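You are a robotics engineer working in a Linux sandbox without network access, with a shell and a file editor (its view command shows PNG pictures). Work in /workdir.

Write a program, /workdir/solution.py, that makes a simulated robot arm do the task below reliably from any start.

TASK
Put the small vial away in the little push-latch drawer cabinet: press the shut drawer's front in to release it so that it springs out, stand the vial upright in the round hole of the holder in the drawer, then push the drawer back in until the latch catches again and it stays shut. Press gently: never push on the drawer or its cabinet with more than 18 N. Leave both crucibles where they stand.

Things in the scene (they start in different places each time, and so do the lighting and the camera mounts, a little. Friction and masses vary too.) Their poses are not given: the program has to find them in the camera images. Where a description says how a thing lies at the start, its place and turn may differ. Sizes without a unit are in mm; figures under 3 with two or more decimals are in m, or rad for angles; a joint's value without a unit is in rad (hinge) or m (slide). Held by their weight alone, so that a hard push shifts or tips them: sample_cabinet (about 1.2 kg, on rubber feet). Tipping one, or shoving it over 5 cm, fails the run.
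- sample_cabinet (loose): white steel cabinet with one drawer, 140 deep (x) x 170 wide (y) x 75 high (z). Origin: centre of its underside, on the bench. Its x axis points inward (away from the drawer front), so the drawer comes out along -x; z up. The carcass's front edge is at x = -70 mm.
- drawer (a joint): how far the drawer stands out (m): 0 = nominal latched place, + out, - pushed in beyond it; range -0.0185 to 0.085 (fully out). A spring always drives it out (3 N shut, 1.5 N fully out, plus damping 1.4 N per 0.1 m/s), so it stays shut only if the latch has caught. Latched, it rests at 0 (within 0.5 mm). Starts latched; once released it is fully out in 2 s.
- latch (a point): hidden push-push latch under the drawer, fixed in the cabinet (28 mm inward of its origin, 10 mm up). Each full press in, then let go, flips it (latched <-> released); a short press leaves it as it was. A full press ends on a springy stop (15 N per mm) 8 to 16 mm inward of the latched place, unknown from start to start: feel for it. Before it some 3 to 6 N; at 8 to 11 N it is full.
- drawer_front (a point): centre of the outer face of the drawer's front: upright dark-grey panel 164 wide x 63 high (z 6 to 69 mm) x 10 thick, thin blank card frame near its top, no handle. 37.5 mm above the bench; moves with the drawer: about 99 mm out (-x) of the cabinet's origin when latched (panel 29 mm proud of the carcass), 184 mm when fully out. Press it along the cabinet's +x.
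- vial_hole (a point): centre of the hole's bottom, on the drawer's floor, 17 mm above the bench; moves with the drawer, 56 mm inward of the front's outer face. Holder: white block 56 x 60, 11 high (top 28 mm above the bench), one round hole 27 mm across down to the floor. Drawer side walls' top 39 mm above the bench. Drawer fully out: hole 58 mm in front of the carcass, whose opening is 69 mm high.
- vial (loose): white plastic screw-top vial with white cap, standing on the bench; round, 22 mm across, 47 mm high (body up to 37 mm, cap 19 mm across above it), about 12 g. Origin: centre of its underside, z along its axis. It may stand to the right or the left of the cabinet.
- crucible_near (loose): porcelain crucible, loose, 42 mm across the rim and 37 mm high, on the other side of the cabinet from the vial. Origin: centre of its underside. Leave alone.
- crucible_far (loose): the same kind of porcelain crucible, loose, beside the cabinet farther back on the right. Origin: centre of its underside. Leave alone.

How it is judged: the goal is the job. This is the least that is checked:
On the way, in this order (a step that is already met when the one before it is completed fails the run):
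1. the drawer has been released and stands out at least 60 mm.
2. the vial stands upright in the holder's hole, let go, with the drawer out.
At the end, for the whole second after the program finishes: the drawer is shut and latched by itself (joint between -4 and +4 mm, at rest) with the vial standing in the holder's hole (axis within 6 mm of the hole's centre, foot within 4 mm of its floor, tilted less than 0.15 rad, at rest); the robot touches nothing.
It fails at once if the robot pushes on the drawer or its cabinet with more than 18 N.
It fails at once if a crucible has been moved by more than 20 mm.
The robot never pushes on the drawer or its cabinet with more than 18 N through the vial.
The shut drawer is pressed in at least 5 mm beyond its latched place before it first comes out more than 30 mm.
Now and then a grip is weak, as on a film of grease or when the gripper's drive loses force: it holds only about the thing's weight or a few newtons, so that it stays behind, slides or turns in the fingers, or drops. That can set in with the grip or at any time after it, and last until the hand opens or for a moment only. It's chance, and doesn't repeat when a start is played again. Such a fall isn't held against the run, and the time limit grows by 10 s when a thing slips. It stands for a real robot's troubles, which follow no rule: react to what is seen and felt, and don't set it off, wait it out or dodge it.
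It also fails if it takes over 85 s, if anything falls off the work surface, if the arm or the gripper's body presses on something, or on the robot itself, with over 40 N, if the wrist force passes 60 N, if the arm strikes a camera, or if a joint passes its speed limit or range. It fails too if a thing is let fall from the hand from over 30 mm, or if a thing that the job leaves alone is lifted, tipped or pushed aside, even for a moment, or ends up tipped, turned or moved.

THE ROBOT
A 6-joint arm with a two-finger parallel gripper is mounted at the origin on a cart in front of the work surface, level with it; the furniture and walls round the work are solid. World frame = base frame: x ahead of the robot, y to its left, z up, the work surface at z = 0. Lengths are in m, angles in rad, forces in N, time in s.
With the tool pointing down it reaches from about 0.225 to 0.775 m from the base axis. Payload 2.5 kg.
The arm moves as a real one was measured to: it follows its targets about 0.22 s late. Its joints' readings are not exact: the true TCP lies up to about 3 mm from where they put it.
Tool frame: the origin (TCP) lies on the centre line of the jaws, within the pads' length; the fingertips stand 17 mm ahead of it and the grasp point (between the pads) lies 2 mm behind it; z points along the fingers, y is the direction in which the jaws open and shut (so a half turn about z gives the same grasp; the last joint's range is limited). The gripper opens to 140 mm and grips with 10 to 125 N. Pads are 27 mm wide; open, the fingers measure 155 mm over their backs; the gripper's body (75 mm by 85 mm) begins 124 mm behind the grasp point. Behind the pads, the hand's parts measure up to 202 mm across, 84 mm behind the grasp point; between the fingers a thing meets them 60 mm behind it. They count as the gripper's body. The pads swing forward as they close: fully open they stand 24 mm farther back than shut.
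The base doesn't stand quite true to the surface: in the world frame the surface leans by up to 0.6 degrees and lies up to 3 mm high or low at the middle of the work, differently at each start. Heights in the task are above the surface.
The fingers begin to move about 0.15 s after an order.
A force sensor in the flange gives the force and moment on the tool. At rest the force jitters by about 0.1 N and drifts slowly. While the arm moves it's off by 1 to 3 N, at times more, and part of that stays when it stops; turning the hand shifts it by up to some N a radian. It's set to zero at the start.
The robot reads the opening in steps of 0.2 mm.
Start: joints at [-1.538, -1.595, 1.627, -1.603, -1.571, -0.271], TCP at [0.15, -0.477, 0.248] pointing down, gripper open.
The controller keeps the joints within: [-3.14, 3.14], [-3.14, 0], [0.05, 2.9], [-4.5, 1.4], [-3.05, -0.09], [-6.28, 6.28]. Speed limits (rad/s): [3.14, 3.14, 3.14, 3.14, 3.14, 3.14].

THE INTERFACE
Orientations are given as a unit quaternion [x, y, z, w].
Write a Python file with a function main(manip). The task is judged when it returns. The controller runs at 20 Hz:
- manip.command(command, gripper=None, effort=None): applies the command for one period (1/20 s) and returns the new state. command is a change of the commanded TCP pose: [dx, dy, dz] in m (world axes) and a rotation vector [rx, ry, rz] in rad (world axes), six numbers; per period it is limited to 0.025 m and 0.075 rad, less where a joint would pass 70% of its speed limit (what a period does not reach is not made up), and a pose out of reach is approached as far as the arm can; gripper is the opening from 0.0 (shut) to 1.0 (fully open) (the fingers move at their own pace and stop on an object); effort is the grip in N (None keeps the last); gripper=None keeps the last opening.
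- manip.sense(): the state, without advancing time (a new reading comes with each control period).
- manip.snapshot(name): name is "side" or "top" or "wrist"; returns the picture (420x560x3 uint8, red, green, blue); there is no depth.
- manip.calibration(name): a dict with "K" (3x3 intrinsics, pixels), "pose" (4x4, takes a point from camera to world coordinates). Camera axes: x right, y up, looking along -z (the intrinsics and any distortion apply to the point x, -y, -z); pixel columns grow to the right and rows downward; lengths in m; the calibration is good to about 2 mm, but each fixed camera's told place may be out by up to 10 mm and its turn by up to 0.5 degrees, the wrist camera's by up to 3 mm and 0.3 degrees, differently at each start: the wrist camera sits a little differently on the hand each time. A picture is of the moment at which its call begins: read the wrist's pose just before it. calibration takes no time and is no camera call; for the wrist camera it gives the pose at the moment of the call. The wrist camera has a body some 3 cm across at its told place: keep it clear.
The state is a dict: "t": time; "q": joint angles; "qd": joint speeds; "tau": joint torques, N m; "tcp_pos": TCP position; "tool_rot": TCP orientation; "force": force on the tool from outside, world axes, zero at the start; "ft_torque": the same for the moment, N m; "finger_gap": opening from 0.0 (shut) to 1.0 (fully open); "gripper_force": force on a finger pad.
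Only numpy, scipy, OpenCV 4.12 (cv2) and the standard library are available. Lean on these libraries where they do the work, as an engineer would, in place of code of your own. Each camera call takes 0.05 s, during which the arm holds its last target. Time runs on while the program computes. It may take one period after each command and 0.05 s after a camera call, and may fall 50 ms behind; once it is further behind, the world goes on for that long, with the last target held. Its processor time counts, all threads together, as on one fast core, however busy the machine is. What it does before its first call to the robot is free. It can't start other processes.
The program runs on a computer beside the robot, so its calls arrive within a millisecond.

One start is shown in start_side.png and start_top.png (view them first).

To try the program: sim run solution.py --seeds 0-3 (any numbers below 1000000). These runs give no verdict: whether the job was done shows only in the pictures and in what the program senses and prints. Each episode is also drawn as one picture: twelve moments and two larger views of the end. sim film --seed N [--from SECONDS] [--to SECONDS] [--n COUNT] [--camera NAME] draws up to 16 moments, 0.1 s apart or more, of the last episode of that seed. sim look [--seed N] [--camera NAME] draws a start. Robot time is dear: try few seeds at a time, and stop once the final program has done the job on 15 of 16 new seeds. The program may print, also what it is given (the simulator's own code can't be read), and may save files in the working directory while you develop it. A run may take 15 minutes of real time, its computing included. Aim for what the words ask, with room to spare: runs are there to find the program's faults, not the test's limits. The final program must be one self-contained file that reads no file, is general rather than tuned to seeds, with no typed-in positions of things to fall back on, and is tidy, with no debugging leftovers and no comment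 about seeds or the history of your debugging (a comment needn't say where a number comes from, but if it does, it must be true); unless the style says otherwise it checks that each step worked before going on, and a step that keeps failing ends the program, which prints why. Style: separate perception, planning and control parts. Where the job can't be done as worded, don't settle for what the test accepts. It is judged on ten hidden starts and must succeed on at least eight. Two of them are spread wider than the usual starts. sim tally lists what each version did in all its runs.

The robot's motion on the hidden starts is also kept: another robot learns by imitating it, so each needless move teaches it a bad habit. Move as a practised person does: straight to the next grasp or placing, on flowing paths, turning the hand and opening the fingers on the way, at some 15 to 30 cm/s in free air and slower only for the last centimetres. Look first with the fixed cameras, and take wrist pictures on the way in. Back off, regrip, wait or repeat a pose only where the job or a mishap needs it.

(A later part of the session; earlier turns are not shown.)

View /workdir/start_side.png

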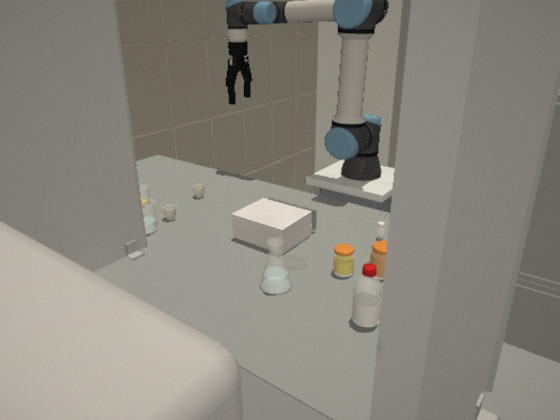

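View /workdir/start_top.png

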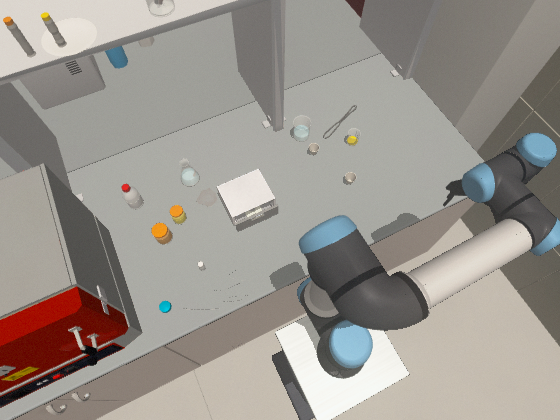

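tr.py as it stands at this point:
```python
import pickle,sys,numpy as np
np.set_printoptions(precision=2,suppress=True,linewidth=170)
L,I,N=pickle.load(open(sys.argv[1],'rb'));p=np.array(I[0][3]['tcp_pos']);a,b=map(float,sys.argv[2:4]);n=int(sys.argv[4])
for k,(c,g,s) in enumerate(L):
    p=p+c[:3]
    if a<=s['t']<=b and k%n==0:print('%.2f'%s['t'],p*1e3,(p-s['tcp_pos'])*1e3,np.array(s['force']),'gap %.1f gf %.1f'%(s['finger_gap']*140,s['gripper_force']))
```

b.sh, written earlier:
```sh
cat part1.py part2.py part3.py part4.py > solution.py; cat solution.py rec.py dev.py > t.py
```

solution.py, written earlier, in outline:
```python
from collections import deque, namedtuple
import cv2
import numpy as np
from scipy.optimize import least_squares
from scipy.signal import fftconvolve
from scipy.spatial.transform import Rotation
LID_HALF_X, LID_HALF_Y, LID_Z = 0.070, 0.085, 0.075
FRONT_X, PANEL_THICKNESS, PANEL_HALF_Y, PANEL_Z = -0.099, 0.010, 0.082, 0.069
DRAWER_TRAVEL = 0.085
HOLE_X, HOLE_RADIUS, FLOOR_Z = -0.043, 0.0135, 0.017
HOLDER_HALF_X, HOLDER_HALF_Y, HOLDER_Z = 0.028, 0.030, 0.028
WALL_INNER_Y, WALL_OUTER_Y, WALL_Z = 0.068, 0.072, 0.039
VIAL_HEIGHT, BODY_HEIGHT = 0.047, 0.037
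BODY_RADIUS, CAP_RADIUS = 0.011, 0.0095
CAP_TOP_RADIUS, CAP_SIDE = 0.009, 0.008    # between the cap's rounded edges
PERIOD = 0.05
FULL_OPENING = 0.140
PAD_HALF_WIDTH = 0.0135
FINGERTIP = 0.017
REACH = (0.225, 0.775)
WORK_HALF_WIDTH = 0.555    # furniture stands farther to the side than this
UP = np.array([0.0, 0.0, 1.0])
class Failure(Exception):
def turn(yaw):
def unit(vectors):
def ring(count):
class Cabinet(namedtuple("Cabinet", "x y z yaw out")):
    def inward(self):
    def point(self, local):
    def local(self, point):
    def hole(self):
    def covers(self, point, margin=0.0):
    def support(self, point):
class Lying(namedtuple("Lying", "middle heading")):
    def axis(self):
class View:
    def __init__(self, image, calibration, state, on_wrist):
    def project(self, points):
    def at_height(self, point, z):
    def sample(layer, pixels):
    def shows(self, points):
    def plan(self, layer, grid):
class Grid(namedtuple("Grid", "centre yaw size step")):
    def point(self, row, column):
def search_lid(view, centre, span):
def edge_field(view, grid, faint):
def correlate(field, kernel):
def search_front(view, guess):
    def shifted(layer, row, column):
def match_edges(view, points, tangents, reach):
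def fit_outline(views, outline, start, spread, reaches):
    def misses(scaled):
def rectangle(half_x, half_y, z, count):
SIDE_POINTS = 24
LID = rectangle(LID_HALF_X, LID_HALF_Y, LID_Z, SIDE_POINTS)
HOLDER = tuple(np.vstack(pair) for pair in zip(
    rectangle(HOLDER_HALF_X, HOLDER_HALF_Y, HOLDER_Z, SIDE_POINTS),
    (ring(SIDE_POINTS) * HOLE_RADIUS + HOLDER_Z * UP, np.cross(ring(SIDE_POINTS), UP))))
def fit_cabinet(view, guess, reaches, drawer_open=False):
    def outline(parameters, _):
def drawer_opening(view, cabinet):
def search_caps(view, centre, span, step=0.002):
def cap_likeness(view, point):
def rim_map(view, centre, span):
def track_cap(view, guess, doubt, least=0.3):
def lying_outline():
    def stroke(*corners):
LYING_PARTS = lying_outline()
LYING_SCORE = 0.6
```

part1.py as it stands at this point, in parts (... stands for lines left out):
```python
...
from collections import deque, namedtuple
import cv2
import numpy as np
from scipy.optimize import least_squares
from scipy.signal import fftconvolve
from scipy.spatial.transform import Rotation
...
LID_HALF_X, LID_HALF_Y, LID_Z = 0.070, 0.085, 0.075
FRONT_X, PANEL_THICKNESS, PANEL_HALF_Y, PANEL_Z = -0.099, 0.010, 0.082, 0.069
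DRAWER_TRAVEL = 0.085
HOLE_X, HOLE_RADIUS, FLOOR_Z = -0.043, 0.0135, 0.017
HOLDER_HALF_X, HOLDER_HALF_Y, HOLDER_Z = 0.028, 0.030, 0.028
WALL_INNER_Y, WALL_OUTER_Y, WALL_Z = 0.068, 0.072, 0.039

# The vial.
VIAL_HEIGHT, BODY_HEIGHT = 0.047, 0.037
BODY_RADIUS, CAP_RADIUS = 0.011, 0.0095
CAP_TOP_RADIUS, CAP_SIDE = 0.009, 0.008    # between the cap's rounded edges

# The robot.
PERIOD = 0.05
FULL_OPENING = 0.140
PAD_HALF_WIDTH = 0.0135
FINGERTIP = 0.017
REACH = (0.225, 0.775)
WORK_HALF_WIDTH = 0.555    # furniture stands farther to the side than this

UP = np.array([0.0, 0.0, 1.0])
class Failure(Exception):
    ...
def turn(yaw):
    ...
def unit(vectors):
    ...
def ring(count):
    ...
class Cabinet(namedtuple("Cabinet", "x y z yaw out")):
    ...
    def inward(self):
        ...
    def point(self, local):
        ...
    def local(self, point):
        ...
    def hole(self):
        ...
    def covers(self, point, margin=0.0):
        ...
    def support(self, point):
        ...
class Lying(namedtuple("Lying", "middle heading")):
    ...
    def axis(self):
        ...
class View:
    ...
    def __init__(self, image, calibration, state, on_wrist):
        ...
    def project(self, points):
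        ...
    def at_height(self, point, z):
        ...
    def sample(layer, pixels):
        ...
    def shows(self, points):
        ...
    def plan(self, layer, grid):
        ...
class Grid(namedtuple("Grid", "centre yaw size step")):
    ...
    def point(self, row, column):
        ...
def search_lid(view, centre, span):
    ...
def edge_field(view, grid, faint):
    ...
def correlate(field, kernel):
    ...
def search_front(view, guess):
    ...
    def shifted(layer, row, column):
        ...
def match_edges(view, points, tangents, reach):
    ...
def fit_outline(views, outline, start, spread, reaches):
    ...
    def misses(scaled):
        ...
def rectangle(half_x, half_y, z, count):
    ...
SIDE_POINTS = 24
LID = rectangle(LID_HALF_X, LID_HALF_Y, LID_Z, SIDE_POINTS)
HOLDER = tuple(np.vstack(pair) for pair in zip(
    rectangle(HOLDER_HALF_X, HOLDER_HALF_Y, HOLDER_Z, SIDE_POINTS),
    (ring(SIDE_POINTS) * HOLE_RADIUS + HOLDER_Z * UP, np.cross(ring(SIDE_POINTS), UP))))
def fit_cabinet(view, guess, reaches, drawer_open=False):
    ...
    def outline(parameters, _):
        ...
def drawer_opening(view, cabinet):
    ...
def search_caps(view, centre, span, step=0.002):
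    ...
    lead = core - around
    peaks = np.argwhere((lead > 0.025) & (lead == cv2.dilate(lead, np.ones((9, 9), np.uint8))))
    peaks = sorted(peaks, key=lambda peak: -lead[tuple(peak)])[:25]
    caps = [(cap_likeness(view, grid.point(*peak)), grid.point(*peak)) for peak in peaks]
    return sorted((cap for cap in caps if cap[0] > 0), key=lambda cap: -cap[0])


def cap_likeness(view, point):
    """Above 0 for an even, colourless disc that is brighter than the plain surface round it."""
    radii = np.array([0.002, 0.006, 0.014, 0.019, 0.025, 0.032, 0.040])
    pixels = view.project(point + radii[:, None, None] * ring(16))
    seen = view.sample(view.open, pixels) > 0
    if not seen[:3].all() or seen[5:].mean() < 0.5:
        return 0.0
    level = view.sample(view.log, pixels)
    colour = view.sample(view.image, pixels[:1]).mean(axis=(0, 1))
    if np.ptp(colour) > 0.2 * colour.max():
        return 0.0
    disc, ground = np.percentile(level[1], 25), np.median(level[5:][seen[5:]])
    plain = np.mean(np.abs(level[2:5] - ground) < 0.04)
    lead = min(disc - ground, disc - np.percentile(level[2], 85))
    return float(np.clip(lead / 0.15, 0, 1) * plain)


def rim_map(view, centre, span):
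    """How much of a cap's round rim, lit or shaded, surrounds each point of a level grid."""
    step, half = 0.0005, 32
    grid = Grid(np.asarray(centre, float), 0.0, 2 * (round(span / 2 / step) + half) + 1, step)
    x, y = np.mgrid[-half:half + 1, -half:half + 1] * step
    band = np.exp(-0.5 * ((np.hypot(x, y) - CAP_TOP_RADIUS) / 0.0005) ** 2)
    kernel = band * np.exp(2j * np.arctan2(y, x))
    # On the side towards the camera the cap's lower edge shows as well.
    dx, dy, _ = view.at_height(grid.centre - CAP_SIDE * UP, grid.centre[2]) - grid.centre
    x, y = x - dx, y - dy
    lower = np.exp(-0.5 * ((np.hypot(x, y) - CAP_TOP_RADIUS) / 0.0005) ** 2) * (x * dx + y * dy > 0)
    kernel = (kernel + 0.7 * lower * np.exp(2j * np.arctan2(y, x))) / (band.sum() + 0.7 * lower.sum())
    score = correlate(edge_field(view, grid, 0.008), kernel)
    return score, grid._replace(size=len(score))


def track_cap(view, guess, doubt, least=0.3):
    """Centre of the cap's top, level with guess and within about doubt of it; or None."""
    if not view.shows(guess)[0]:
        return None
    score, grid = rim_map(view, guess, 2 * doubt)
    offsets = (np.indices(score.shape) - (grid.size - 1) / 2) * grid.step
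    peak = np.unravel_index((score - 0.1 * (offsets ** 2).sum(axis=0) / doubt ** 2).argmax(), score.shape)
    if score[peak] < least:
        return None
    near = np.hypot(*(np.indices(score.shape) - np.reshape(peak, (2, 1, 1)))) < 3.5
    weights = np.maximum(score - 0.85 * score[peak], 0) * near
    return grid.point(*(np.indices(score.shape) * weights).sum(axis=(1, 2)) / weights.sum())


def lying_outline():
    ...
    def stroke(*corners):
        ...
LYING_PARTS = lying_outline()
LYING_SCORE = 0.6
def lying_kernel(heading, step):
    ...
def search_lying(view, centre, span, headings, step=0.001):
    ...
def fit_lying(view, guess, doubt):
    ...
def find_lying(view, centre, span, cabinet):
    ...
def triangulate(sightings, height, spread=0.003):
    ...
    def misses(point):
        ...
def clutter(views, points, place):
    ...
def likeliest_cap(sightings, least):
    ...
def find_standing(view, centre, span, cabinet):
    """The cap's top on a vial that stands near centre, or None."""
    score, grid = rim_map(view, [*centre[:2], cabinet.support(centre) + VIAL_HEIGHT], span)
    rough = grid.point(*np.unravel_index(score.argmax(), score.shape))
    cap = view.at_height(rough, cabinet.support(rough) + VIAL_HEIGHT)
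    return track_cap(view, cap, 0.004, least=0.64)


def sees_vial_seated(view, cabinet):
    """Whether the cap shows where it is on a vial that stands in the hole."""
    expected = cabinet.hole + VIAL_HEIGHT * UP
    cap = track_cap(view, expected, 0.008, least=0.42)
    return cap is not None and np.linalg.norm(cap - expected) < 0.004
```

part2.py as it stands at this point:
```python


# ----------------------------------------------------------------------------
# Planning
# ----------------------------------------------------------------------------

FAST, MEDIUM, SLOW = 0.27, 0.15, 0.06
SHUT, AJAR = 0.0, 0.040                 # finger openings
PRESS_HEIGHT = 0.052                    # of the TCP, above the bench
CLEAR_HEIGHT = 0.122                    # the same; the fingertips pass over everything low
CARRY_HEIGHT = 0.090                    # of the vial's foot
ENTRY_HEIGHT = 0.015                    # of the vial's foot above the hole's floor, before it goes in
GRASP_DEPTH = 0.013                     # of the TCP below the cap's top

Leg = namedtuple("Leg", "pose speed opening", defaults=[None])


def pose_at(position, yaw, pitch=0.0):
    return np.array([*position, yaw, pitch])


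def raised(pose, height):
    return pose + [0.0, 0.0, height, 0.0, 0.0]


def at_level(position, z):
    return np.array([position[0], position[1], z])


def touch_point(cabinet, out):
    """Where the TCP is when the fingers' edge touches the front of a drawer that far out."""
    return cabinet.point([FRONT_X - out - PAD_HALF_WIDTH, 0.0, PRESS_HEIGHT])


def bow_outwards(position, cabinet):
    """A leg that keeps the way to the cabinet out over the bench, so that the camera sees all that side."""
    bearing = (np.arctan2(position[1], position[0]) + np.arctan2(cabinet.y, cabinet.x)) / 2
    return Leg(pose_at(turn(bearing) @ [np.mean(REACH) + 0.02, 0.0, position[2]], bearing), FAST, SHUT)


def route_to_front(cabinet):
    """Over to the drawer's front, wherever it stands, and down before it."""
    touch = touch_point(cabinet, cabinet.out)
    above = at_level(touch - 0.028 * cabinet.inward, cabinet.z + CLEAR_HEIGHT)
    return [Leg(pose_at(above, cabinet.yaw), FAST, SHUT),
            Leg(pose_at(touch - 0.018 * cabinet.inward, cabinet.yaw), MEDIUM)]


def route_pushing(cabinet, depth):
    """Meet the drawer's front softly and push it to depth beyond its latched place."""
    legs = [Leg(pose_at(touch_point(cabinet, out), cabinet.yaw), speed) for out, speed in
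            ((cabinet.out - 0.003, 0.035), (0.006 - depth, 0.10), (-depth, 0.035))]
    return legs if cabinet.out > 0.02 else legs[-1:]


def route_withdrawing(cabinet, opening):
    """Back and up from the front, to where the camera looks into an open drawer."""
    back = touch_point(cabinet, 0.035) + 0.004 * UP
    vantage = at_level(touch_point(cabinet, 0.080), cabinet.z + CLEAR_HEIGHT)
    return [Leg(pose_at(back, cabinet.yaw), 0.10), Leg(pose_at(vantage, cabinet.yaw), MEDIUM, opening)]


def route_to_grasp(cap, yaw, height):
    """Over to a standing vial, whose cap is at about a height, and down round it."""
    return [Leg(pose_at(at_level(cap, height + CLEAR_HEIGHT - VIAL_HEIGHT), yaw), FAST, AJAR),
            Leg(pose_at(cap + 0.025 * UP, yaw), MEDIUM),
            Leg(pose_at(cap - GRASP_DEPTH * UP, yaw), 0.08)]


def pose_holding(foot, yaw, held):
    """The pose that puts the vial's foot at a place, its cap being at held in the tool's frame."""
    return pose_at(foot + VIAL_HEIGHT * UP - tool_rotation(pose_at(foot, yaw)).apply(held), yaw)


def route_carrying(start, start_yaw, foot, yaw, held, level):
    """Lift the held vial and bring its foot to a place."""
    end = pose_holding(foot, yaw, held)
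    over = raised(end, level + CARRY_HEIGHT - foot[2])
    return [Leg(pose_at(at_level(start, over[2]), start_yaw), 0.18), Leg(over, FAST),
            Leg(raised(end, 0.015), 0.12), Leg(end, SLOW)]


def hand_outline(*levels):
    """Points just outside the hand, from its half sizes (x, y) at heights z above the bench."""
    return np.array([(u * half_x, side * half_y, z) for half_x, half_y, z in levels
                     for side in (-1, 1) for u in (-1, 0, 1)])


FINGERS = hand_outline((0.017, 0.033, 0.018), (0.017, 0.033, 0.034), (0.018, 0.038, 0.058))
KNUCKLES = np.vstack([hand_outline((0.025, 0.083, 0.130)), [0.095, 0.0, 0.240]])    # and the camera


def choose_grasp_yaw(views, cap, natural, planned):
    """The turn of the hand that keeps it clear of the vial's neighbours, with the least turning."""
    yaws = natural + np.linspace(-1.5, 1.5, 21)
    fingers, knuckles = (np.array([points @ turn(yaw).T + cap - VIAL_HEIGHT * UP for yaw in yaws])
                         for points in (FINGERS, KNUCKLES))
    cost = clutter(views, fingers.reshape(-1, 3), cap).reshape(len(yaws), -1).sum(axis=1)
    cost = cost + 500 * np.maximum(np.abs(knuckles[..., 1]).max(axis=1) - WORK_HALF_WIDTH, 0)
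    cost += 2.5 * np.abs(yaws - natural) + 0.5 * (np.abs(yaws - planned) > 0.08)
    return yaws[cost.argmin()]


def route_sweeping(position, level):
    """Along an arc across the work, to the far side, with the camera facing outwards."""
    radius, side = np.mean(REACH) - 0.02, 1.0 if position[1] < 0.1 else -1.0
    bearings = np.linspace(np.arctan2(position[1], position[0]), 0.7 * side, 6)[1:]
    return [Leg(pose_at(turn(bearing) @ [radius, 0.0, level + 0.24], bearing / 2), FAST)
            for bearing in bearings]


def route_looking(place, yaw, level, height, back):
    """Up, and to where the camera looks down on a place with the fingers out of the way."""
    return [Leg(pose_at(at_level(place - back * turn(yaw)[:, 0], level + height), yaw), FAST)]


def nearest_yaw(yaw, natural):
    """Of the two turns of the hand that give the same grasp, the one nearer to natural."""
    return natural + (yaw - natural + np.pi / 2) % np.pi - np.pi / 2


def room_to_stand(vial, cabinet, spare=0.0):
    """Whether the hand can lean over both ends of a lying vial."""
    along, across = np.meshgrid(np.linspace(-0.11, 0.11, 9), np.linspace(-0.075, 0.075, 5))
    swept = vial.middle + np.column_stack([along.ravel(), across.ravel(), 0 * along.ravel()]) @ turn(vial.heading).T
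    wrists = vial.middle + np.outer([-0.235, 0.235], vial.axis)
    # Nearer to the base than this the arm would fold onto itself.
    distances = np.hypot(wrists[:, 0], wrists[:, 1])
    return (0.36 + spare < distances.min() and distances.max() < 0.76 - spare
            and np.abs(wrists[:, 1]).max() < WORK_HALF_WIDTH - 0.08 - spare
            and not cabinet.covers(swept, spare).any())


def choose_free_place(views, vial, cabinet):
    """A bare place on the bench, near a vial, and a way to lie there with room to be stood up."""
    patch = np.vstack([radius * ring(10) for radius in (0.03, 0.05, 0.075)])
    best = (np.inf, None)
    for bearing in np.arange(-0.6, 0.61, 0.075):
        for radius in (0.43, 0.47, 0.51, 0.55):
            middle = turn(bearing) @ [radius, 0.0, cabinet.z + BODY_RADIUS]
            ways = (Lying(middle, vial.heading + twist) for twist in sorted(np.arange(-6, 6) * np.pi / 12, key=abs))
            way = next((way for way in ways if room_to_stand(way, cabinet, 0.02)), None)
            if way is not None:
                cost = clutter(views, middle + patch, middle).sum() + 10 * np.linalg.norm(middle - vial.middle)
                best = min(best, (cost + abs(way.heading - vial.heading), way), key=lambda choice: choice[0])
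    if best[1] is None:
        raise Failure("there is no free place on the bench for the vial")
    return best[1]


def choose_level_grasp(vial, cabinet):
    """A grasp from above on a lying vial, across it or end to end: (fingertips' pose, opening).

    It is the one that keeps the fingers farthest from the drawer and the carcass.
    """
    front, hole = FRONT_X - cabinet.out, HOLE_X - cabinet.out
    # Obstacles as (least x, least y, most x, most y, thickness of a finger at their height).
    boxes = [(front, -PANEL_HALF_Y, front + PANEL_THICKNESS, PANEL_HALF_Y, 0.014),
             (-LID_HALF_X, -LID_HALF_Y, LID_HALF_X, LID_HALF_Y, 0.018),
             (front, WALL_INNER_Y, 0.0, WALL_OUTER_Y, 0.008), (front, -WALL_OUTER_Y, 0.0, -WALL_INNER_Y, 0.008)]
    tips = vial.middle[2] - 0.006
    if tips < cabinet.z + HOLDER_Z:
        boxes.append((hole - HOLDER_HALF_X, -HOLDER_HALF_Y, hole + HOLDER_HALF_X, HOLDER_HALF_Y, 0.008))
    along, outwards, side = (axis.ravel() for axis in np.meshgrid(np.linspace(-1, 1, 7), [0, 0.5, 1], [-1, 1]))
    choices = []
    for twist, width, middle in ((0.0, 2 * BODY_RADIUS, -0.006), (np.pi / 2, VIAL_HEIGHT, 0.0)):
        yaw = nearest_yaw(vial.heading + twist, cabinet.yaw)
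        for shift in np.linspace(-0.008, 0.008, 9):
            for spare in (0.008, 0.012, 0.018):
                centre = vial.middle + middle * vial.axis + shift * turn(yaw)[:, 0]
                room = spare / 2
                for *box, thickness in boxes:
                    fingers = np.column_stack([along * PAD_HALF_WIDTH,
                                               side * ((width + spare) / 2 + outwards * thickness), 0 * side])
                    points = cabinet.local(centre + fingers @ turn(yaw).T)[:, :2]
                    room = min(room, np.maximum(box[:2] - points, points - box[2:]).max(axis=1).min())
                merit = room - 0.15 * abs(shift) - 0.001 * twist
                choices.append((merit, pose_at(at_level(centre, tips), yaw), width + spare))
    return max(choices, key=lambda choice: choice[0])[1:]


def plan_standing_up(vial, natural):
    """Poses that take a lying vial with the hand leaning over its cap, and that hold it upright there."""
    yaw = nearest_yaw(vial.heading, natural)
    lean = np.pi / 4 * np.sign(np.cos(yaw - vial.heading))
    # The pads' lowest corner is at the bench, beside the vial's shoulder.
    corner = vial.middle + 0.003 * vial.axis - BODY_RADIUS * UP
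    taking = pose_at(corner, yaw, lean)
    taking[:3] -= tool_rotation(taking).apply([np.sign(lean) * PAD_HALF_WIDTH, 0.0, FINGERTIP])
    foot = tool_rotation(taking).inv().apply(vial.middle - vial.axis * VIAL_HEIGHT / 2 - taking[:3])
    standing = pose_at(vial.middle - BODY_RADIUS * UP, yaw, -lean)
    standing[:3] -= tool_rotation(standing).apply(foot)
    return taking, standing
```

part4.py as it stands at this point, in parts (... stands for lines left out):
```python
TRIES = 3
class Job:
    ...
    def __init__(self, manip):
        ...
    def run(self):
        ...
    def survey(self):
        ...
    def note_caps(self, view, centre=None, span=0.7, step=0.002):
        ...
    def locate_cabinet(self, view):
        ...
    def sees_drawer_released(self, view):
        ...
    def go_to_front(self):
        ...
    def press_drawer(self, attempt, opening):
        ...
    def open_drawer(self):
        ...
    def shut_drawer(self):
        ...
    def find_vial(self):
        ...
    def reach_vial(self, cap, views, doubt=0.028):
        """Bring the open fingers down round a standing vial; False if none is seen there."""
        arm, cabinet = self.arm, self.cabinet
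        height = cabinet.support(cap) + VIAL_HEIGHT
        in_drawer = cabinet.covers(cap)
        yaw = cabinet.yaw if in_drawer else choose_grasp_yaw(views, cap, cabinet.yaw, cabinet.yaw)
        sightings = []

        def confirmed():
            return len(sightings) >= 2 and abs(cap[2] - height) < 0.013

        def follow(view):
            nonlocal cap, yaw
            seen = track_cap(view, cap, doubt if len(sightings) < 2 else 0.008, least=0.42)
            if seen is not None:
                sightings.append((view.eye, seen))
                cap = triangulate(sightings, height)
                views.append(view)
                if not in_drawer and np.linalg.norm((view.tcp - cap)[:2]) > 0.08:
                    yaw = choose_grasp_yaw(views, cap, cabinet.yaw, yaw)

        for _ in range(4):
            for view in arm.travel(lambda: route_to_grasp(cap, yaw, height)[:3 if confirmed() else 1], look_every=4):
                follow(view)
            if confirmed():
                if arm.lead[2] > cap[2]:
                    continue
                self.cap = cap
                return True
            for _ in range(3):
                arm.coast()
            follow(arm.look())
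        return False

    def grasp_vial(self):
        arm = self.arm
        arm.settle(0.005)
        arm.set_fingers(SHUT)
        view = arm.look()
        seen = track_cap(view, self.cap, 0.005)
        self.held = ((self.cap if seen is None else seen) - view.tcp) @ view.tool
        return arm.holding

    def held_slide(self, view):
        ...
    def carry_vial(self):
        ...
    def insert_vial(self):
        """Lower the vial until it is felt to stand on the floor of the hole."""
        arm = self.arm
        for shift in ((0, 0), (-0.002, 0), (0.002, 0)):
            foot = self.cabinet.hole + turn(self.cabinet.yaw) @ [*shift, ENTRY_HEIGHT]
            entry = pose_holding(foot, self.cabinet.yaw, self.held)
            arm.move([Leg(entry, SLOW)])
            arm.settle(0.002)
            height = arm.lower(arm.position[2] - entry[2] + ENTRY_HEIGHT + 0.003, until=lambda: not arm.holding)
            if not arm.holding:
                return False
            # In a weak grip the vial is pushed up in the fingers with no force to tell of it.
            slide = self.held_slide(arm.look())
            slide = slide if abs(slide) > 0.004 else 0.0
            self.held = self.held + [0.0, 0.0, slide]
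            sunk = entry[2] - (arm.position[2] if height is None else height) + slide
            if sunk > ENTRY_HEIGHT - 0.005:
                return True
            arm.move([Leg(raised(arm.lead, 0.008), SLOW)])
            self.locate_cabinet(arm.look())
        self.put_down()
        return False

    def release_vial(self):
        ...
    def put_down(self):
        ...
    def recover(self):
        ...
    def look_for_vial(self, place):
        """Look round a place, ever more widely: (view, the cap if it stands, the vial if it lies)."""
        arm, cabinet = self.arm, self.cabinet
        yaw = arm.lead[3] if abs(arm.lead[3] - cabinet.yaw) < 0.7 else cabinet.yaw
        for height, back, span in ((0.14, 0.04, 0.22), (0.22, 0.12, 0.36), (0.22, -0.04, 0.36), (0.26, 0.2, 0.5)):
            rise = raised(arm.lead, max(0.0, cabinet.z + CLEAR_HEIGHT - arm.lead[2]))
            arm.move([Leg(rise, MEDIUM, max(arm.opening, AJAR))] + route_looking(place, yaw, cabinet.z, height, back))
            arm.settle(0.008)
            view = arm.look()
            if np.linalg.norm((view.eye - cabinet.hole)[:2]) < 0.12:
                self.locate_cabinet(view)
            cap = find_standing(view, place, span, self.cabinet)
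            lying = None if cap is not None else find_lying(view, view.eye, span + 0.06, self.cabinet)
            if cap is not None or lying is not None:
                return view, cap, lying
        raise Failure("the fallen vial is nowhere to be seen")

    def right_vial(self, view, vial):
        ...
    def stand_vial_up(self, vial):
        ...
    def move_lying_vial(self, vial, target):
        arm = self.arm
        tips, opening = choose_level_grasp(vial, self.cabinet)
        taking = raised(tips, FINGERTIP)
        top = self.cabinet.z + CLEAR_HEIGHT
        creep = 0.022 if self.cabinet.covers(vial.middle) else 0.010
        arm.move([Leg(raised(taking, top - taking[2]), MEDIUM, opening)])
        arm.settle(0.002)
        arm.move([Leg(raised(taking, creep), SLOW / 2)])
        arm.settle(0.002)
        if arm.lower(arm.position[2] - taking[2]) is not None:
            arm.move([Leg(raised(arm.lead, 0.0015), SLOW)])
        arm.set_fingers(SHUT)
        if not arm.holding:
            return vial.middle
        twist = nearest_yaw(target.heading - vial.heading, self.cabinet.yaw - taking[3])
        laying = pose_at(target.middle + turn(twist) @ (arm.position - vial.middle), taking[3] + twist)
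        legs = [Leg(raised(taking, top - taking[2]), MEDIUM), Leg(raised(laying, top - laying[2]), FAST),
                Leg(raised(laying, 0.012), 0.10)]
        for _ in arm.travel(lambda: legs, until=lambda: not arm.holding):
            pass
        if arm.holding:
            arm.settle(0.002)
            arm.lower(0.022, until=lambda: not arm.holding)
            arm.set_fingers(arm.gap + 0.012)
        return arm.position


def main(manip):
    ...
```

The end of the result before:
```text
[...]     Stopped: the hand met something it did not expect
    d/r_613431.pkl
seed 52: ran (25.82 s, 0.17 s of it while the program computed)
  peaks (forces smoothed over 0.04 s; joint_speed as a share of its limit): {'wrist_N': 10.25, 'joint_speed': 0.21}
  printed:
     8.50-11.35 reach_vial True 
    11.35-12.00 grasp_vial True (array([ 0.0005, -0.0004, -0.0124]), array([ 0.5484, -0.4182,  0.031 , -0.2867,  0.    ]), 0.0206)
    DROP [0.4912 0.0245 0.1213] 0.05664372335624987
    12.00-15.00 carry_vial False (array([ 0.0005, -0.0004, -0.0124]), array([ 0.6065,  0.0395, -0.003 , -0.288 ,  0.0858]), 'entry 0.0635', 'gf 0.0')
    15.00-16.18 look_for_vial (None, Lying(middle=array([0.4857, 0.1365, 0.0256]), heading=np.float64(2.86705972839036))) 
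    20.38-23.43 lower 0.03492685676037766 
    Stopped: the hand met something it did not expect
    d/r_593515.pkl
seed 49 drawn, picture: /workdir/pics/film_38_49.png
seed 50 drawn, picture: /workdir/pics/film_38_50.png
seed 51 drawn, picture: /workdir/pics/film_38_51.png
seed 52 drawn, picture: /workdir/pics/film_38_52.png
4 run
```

```bash
cd /workdir; python3 - <<'E'
import pickle,numpy as np,cv2
R=[]
for f,ts in (('595233',(32.1,33.2,34.3)),('613431',(12.8,14,16)),('593515',(15.9,17,19)),('585811',(12.6,14.7,25.5))):
    L,I,N=pickle.load(open('d/r_%s.pkl'%f,'rb'));I=[i for i in I if i[0]=='wrist']
    R.append(np.hstack([min(I,key=lambda i:abs(i[3]['t']-t))[1] for t in ts]))
cv2.imwrite('a.png',np.vstack(R)[...,::-1])
E
python3 tr.py d/r_613431.pkl 15.5 18 3;python3 tr.py d/r_593515.pkl 23 26 2
```

View /workdir/a.png

View /workdir/pics/film_38_51.png

```text
15.57 [446.8   16.34 119.24] [ 0.85 -9.26  0.  ] [0.26 0.2  0.88] gap 40.0 gf 0.0
15.72 [446.8   16.34 119.24] [ 0.24 -2.88  0.01] [-0.1   0.11  0.24] gap 40.0 gf 0.0
15.87 [446.8   16.34 118.49] [ 0.06 -0.8  -0.73] [0.09 0.48 0.13] gap 40.0 gf 0.0
16.02 [446.8   16.34 115.49] [-0.01 -0.2  -3.12] [0.13 0.3  0.33] gap 40.0 gf 0.0
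16.17 [446.8   16.34 110.99] [-0.03 -0.05 -5.38] [-0.01  0.42  1.04] gap 40.0 gf 0.0
16.32 [446.8   16.34 106.49] [-0.03 -0.01 -6.17] [-0.06  0.43  0.34] gap 40.0 gf 0.0
16.47 [446.8   16.34 101.99] [-0.03  0.   -6.39] [-0.11  0.35  0.24] gap 40.0 gf 0.0
16.62 [446.8   16.34  97.49] [-0.03  0.   -6.45] [ 0.1   0.69 -0.03] gap 40.0 gf 0.0
16.77 [446.8   16.34  92.99] [-0.02  0.   -6.46] [0.27 0.58 0.67] gap 40.0 gf 0.0
16.92 [446.8   16.34  88.49] [-0.02  0.   -6.47] [-0.38  0.44  1.29] gap 40.0 gf 0.0
17.07 [446.8   16.34  83.99] [-0.02  0.   -6.46] [-0.12  0.89  0.76] gap 40.0 gf 0.0
17.22 [446.8   16.34  79.49] [-0.02  0.   -6.46] [-0.58  0.71  0.37] gap 40.0 gf 0.0
23.07 [491.87 135.55  35.19] [-0.   -0.   -1.73] [ 0.71 -0.26  0.09] gap 33.9 gf 0.0
23.18 [491.87 135.55  34.39] [-0.   -0.   -1.72] [ 0.82 -0.62  0.05] gap 33.9 gf 0.0
23.27 [491.87 135.55  33.59] [-0.   -0.01 -1.72] [ 0.95 -0.49  0.25] gap 33.9 gf 0.0
23.38 [491.88 135.55  36.93] [-0.11  0.02  2.21] [-1.36 -0.82  8.45] gap 33.9 gf 4.3
23.48 [491.87 135.55  35.48] [-0.14  0.03  0.52] [-0.13 -0.59  1.87] gap 33.9 gf 0.9
23.57 [491.87 135.55  35.98] [-0.01 -0.    0.82] [ 0.9  -0.56 -0.13] gap 33.9 gf 0.0
23.68 [491.87 135.55  36.48] [0.   0.03 0.97] [-1.65 -7.11  1.99] gap 24.2 gf 5.6
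23.77 [491.87 135.55  36.73] [0.08 0.24 0.91] [ 2.37 -2.4  -5.07] gap 23.9 gf 11.7
23.88 [491.87 135.55  40.48] [0.13 0.28 4.36] [ 3.37 -2.69 -7.04] gap 23.9 gf 11.5
23.98 [491.87 135.55  49.23] [ 0.08  0.34 11.57] [ 5.3 -2.7 -7.8] gap 23.9 gf 11.4
24.07 [491.87 135.55  62.98] [-0.02  0.41 20.78] [ 6.04 -3.64 -8.59] gap 23.9 gf 11.3
24.18 [491.87 135.55  77.98] [-0.08  0.45 27.3 ] [ 5.17 -4.28 -8.65] gap 23.9 gf 11.0
24.27 [491.87 135.55  92.98] [-0.11  0.45 30.53] [ 4.17 -4.47 -8.19] gap 23.9 gf 10.5
24.38 [491.01 137.52 106.78] [-1.    2.42 30.77] [ 2.76 -3.83 -8.54] gap 23.9 gf 10.0
24.48 [486.62 147.66 115.65] [-5.28 12.04 25.61] [ 5.67 -8.55 -7.01] gap 23.7 gf 9.8
```

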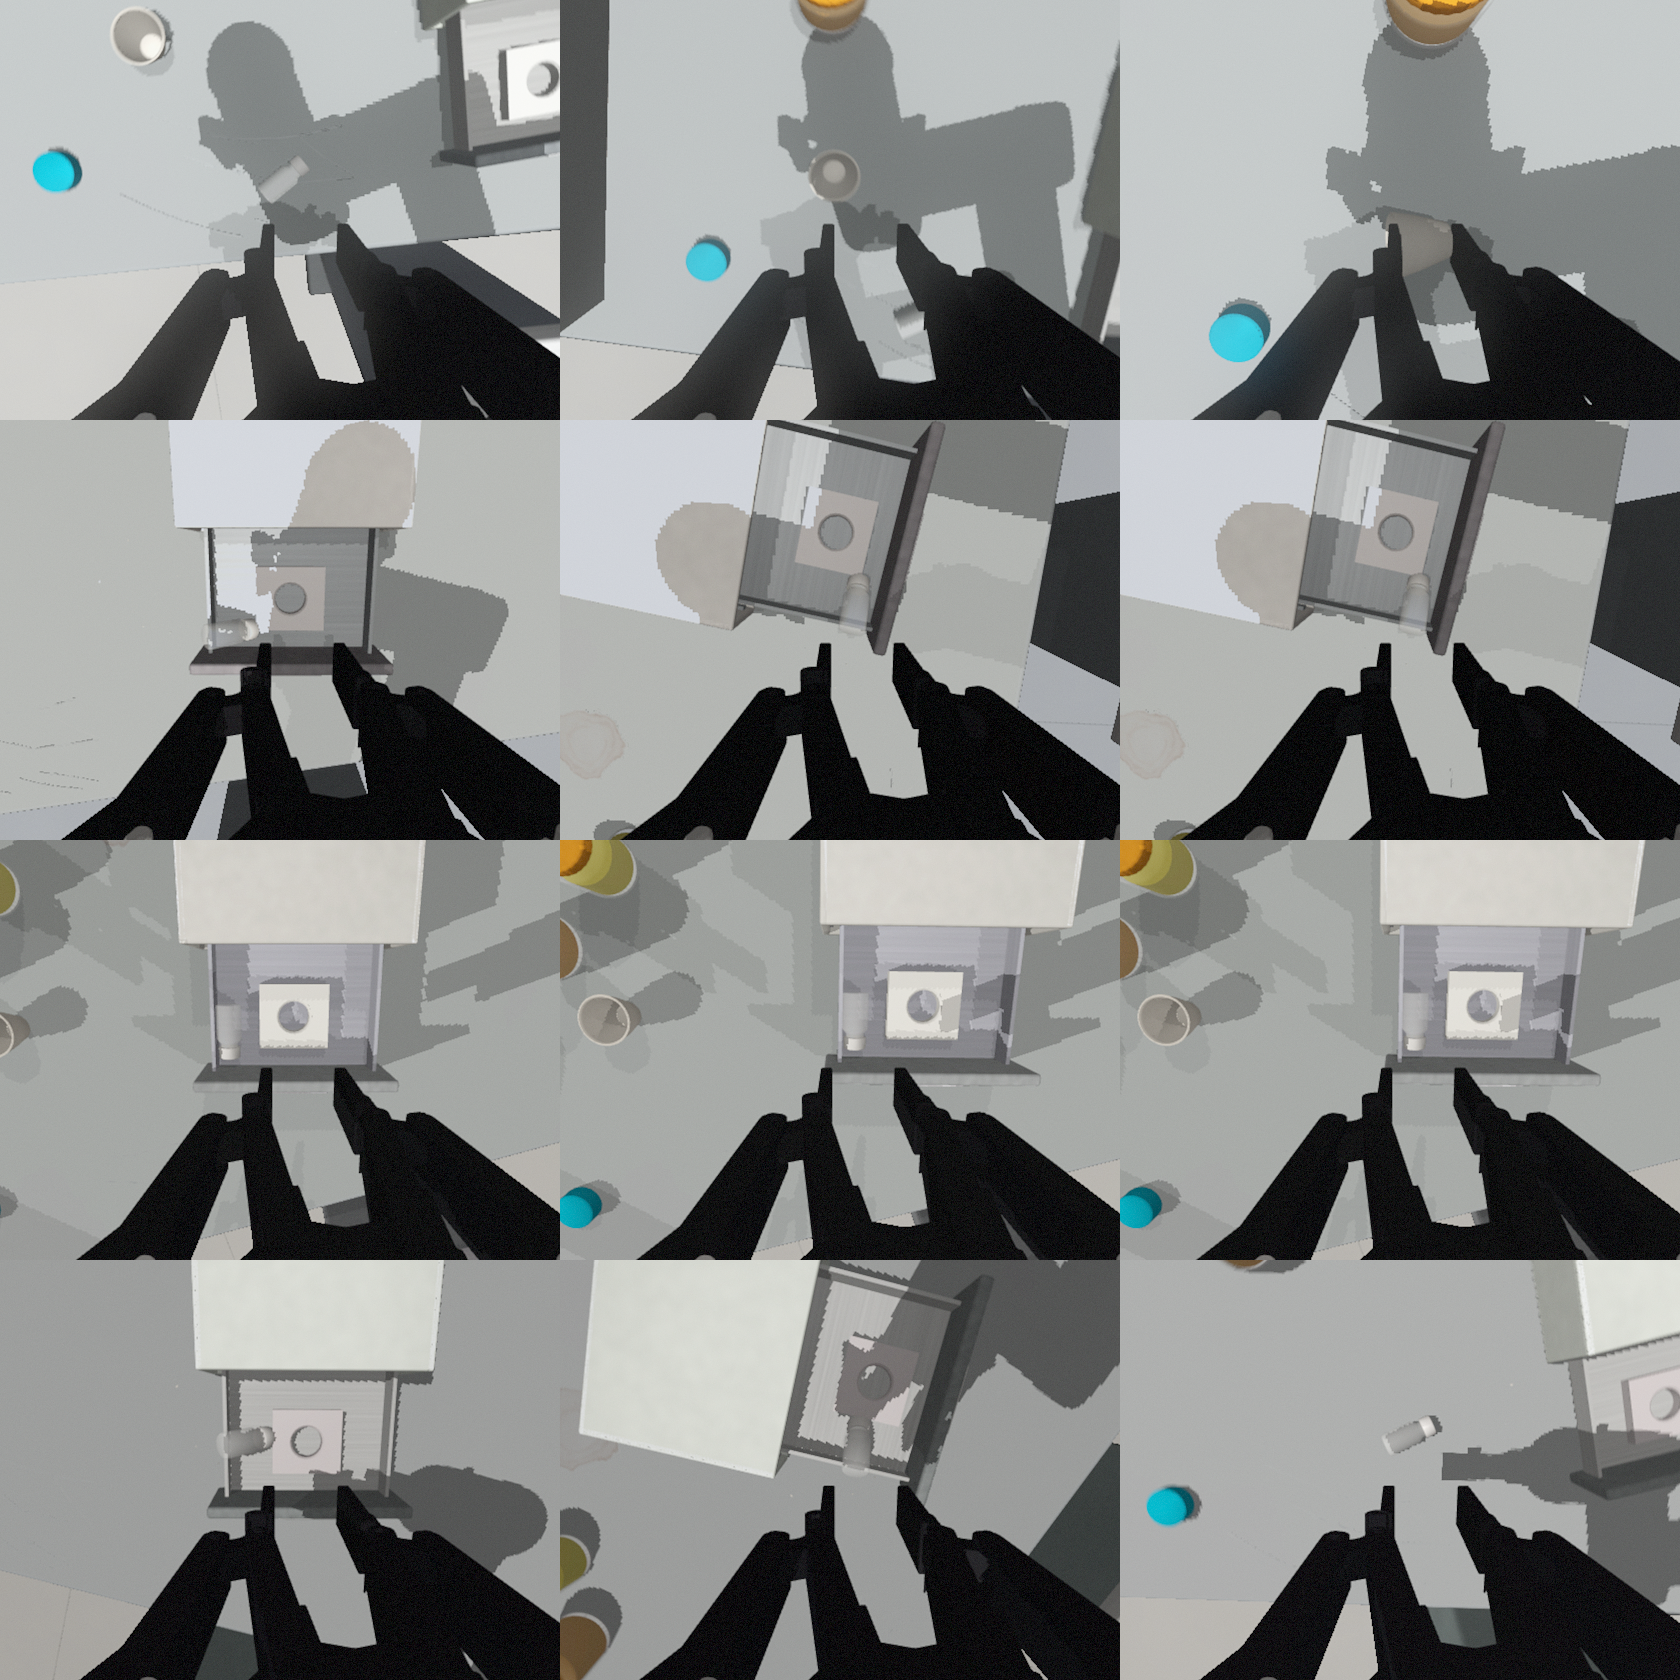

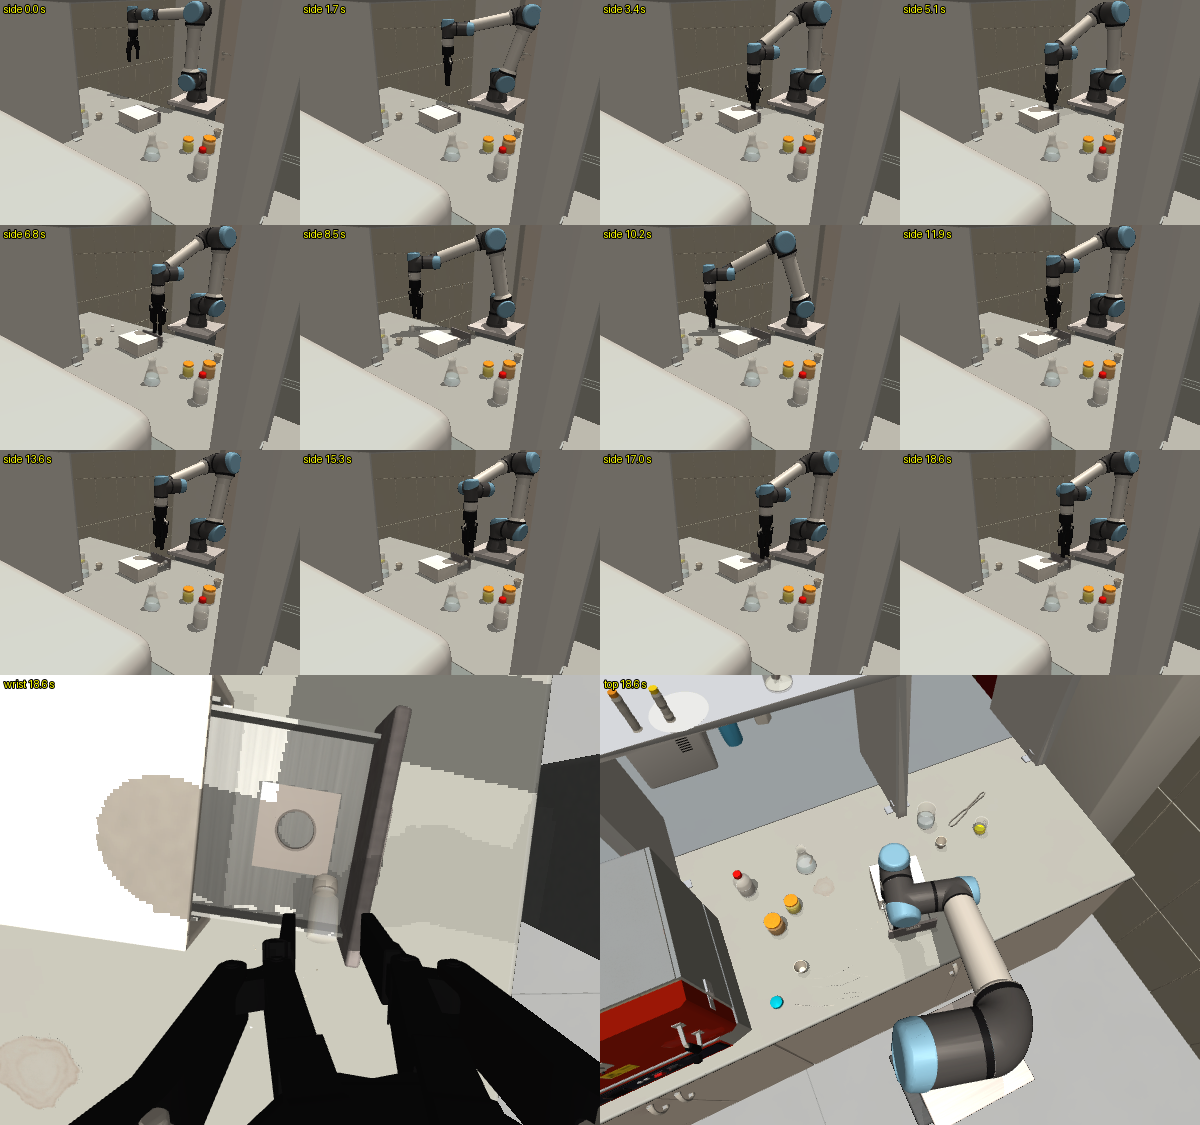

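```bash
cd /workdir; python3 - <<'E'
s=open('part1.py').read()
a=s.index("def rim_map");b=s.index("def track_cap")
s=s[:a]+'''def rim_map(view, centre, span, radius=CAP_TOP_RADIUS, side=CAP_SIDE):
    """How much of a round rim, lit or shaded, surrounds each point of a level grid."""
    step = 0.0005
    half = round((radius + 0.007) / step)
    grid = Grid(np.asarray(centre, float), 0.0, 2 * (round(span / 2 / step) + half) + 1, step)
    x, y = np.mgrid[-half:half + 1, -half:half + 1] * step
    upper = x + 1j * y
    # On the side towards the camera the lower edge of the rim shows as well.
    parallax = complex(*(view.at_height(grid.centre - side * UP, grid.centre[2]) - grid.centre)[:2])
    lower = upper - parallax
    bands = [np.exp(-0.5 * ((np.abs(spokes) - radius) / step) ** 2) for spokes in (upper, lower)]
    bands[1] *= 0.7 * ((lower * parallax.conjugate()).real > 0)
    kernel = sum(band * np.exp(2j * np.angle(spokes)) for band, spokes in zip(bands, (upper, lower)))
    score = correlate(edge_field(view, grid, 0.008), kernel / np.sum(bands))
    return score, grid._replace(size=len(score))


def is_crucible(view, point):
    """Whether a disc seen at a point is a crucible's bottom, which is as wide as the cap."""
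    rim = view.at_height(point, 0.003) + (CRUCIBLE_HEIGHT - 0.003) * UP
    return rim_map(view, rim, 0.010, CRUCIBLE_RADIUS - 0.001, 0.0)[0].max() > 0.5


'''+s[b:]
s=s.replace("\n# The robot.\n","\n# The crucibles, at the rim.\nCRUCIBLE_RADIUS, CRUCIBLE_HEIGHT = 0.021, 0.037\n\n# The robot.\n")
a=s.index("    rough = grid.point(*np.unravel_index(score.argmax()");b=s.index("def sees_vial_seated")
s=s[:a]+'''    peaks = np.argwhere((score > 0.55) & (score == cv2.dilate(score, np.ones((31, 31), np.uint8))))
    for peak in sorted(peaks, key=lambda peak: -score[tuple(peak)])[:4]:
        rough = grid.point(*peak)
        cap = track_cap(view, view.at_height(rough, cabinet.support(rough) + VIAL_HEIGHT), 0.004, least=0.64)
        if cap is not None and is_colourless(view, cap) and not is_crucible(view, cap):
            return cap
    return None


'''+s[b:]
s=s.replace('''    if not seen[:3].all() or seen[5:].mean() < 0.5:
        return 0.0
    level = view.sample(view.log, pixels)
    colour = view.sample(view.image, pixels[:1]).mean(axis=(0, 1))
    if np.ptp(colour) > 0.2 * colour.max():
        return 0.0
''','''    if not seen[:3].all() or seen[5:].mean() < 0.5 or not is_colourless(view, point):
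        return 0.0
    level = view.sample(view.log, pixels)
''')
s=s.replace("def cap_likeness(",'''def is_colourless(view, point):
    colour = view.sample(view.image, view.project(point + 0.002 * ring(8))[None]).mean(axis=(0, 1))
    return np.ptp(colour) < 0.25 * colour.max()


def cap_likeness(''')
open('part1.py','w').write(s)

s=open('part2.py').read()
s=s.replace("along, outwards, side = (axis.ravel() for axis in np.meshgrid(np.linspace(-1, 1, 7), [0, 0.5, 1], [-1, 1]))",
"along, outwards, side = (axis.ravel() for axis in\n                             np.meshgrid(np.linspace(-1, 1, 9), np.linspace(0.2, 1, 7), [-1, 1]))")
s=s.replace("side * ((width + spare) / 2 + outwards * thickness), 0 * side])","side * (width / 2 + outwards * (spare / 2 + thickness)), 0 * side])")
s=s.replace('''                merit = room - 0.15 * abs(shift) - 0.001 * twist
                choices.append((merit, pose_at(at_level(centre, tips), yaw), width + spare))
''','''                if room > 0.001:
                    merit = room - 0.15 * abs(shift) - 0.001 * twist
                    choices.append((merit, pose_at(at_level(centre, tips), yaw), width + spare))
    if not choices:
        raise Failure("the fallen vial lies wedged where the fingers cannot get round it")
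''')
s=s.replace('''    if tips < cabinet.z + HOLDER_Z:
''','''    if cabinet.covers(vial.middle) and tips < cabinet.z + HOLDER_Z:
''')
open('part2.py','w').write(s)

s=open('part4.py').read()
a=s.index("        sightings = []\n");b=s.index("    def grasp_vial")
s=s[:a]+'''        sightings, misses = [], 0

        def confirmed():
            return len(sightings) >= 2 and misses < 3 and abs(cap[2] - height) < 0.013

        def follow(view):
            nonlocal cap, yaw, misses
            seen = track_cap(view, cap, doubt if len(sightings) < 2 else 0.008, least=0.42)
            if seen is None or is_crucible(view, seen):
                misses += 1
                return
            sightings.append((view.eye, seen))
            cap, misses = triangulate(sightings, height), 0
            views.append(view)
            if not in_drawer and np.linalg.norm((view.tcp - cap)[:2]) > 0.08:
                yaw = choose_grasp_yaw(views, cap, cabinet.yaw, yaw)

        for _ in range(4):
            for view in arm.travel(lambda: route_to_grasp(cap, yaw, height)[:3 if confirmed() else 1], look_every=4):
                follow(view)
            if confirmed() and arm.lead[2] < cap[2]:
                self.cap = cap
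                return True
            arm.settle(0.01)
            follow(arm.look())
        arm.move(route_to_grasp(cap, yaw, height)[:1])
        return False

'''+s[b:]
s=s.replace('''        self.held = ((self.cap if seen is None else seen) - view.tcp) @ view.tool
        return arm.holding
''','''        self.held = ((self.cap if seen is None else seen) - view.tcp) @ view.tool
        return arm.holding and arm.gap < 2 * BODY_RADIUS + 0.003
''')
a=s.index("        creep = 0.022");b=s.index("        if arm.lower(arm.position[2] - taking[2])")
s=s[:a]+'''        # Near the cabinet a finger could land on it, so the whole way down is felt.
        creep = self.cabinet.z + LID_Z + 0.003 - tips[2] if self.cabinet.covers(vial.middle, 0.04) else 0.010
        arm.move([Leg(raised(taking, top - taking[2]), MEDIUM, opening), Leg(raised(taking, creep), 0.10)])
        arm.settle(0.002)
'''+s[b:]
s=s.replace('''        if not arm.holding:
            return vial.middle
        twist''','''        if not arm.holding:
            arm.set_fingers(opening)
            return vial.middle
        twist''')
s=s.replace("Leg(rise, MEDIUM, max(arm.opening, AJAR))]","Leg(rise, MEDIUM, arm.opening or AJAR)]")
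open('part4.py','w').write(s)
E
sh b.sh; cat > t7.py <<'E'
import pickle,glob,time
from solution import *
np.set_printoptions(precision=3,suppress=True,linewidth=160)
W=[]
for f in sorted(glob.glob('d/r_*')):
    L,I,N=pickle.load(open(f,'rb'))
    for i in I[2::2]:
        if i[0]!='wrist' or abs(Rotation.from_quat(i[3]['tool_rot']).as_matrix()[2,2])<.99:continue
        v=View(*i[1:],True);sc,g=rim_map(v,[*v.eye[:2],.047],.3)
        for pk in np.argwhere((sc>.58)&(sc==cv2.dilate(sc,np.ones((31,31),'u1')))):
            p=g.point(*pk)
            if np.linalg.norm(p-v.tcp)<.05 or i[3]['finger_gap']<.2 and i[3]['finger_gap']>.1:continue
            c=rim_map(v,v.at_height(p,.003)+.034*UP,.01,.02,0)[0].max()
            im=cv2.resize(cv2.getRectSubPix(v.image,(80,80),tuple(map(float,v.project(p)))),(100,100));cv2.putText(im,'%.2f %.2f'%(c,sc[tuple(pk)]),(2,12),0,.45,(255,0,0) if c>.5 else (0,0,255));W.append((c,im))
W=[w[1] for w in sorted(W,key=lambda w:-w[0])][:128]
while len(W)%16:W.append(W[0]*0)
cv2.imwrite('a.png',np.vstack([np.hstack(W[i:i+16]) for i in range(0,len(W),16)])[...,::-1])
E
python3 t7.py
```

View /workdir/a.png

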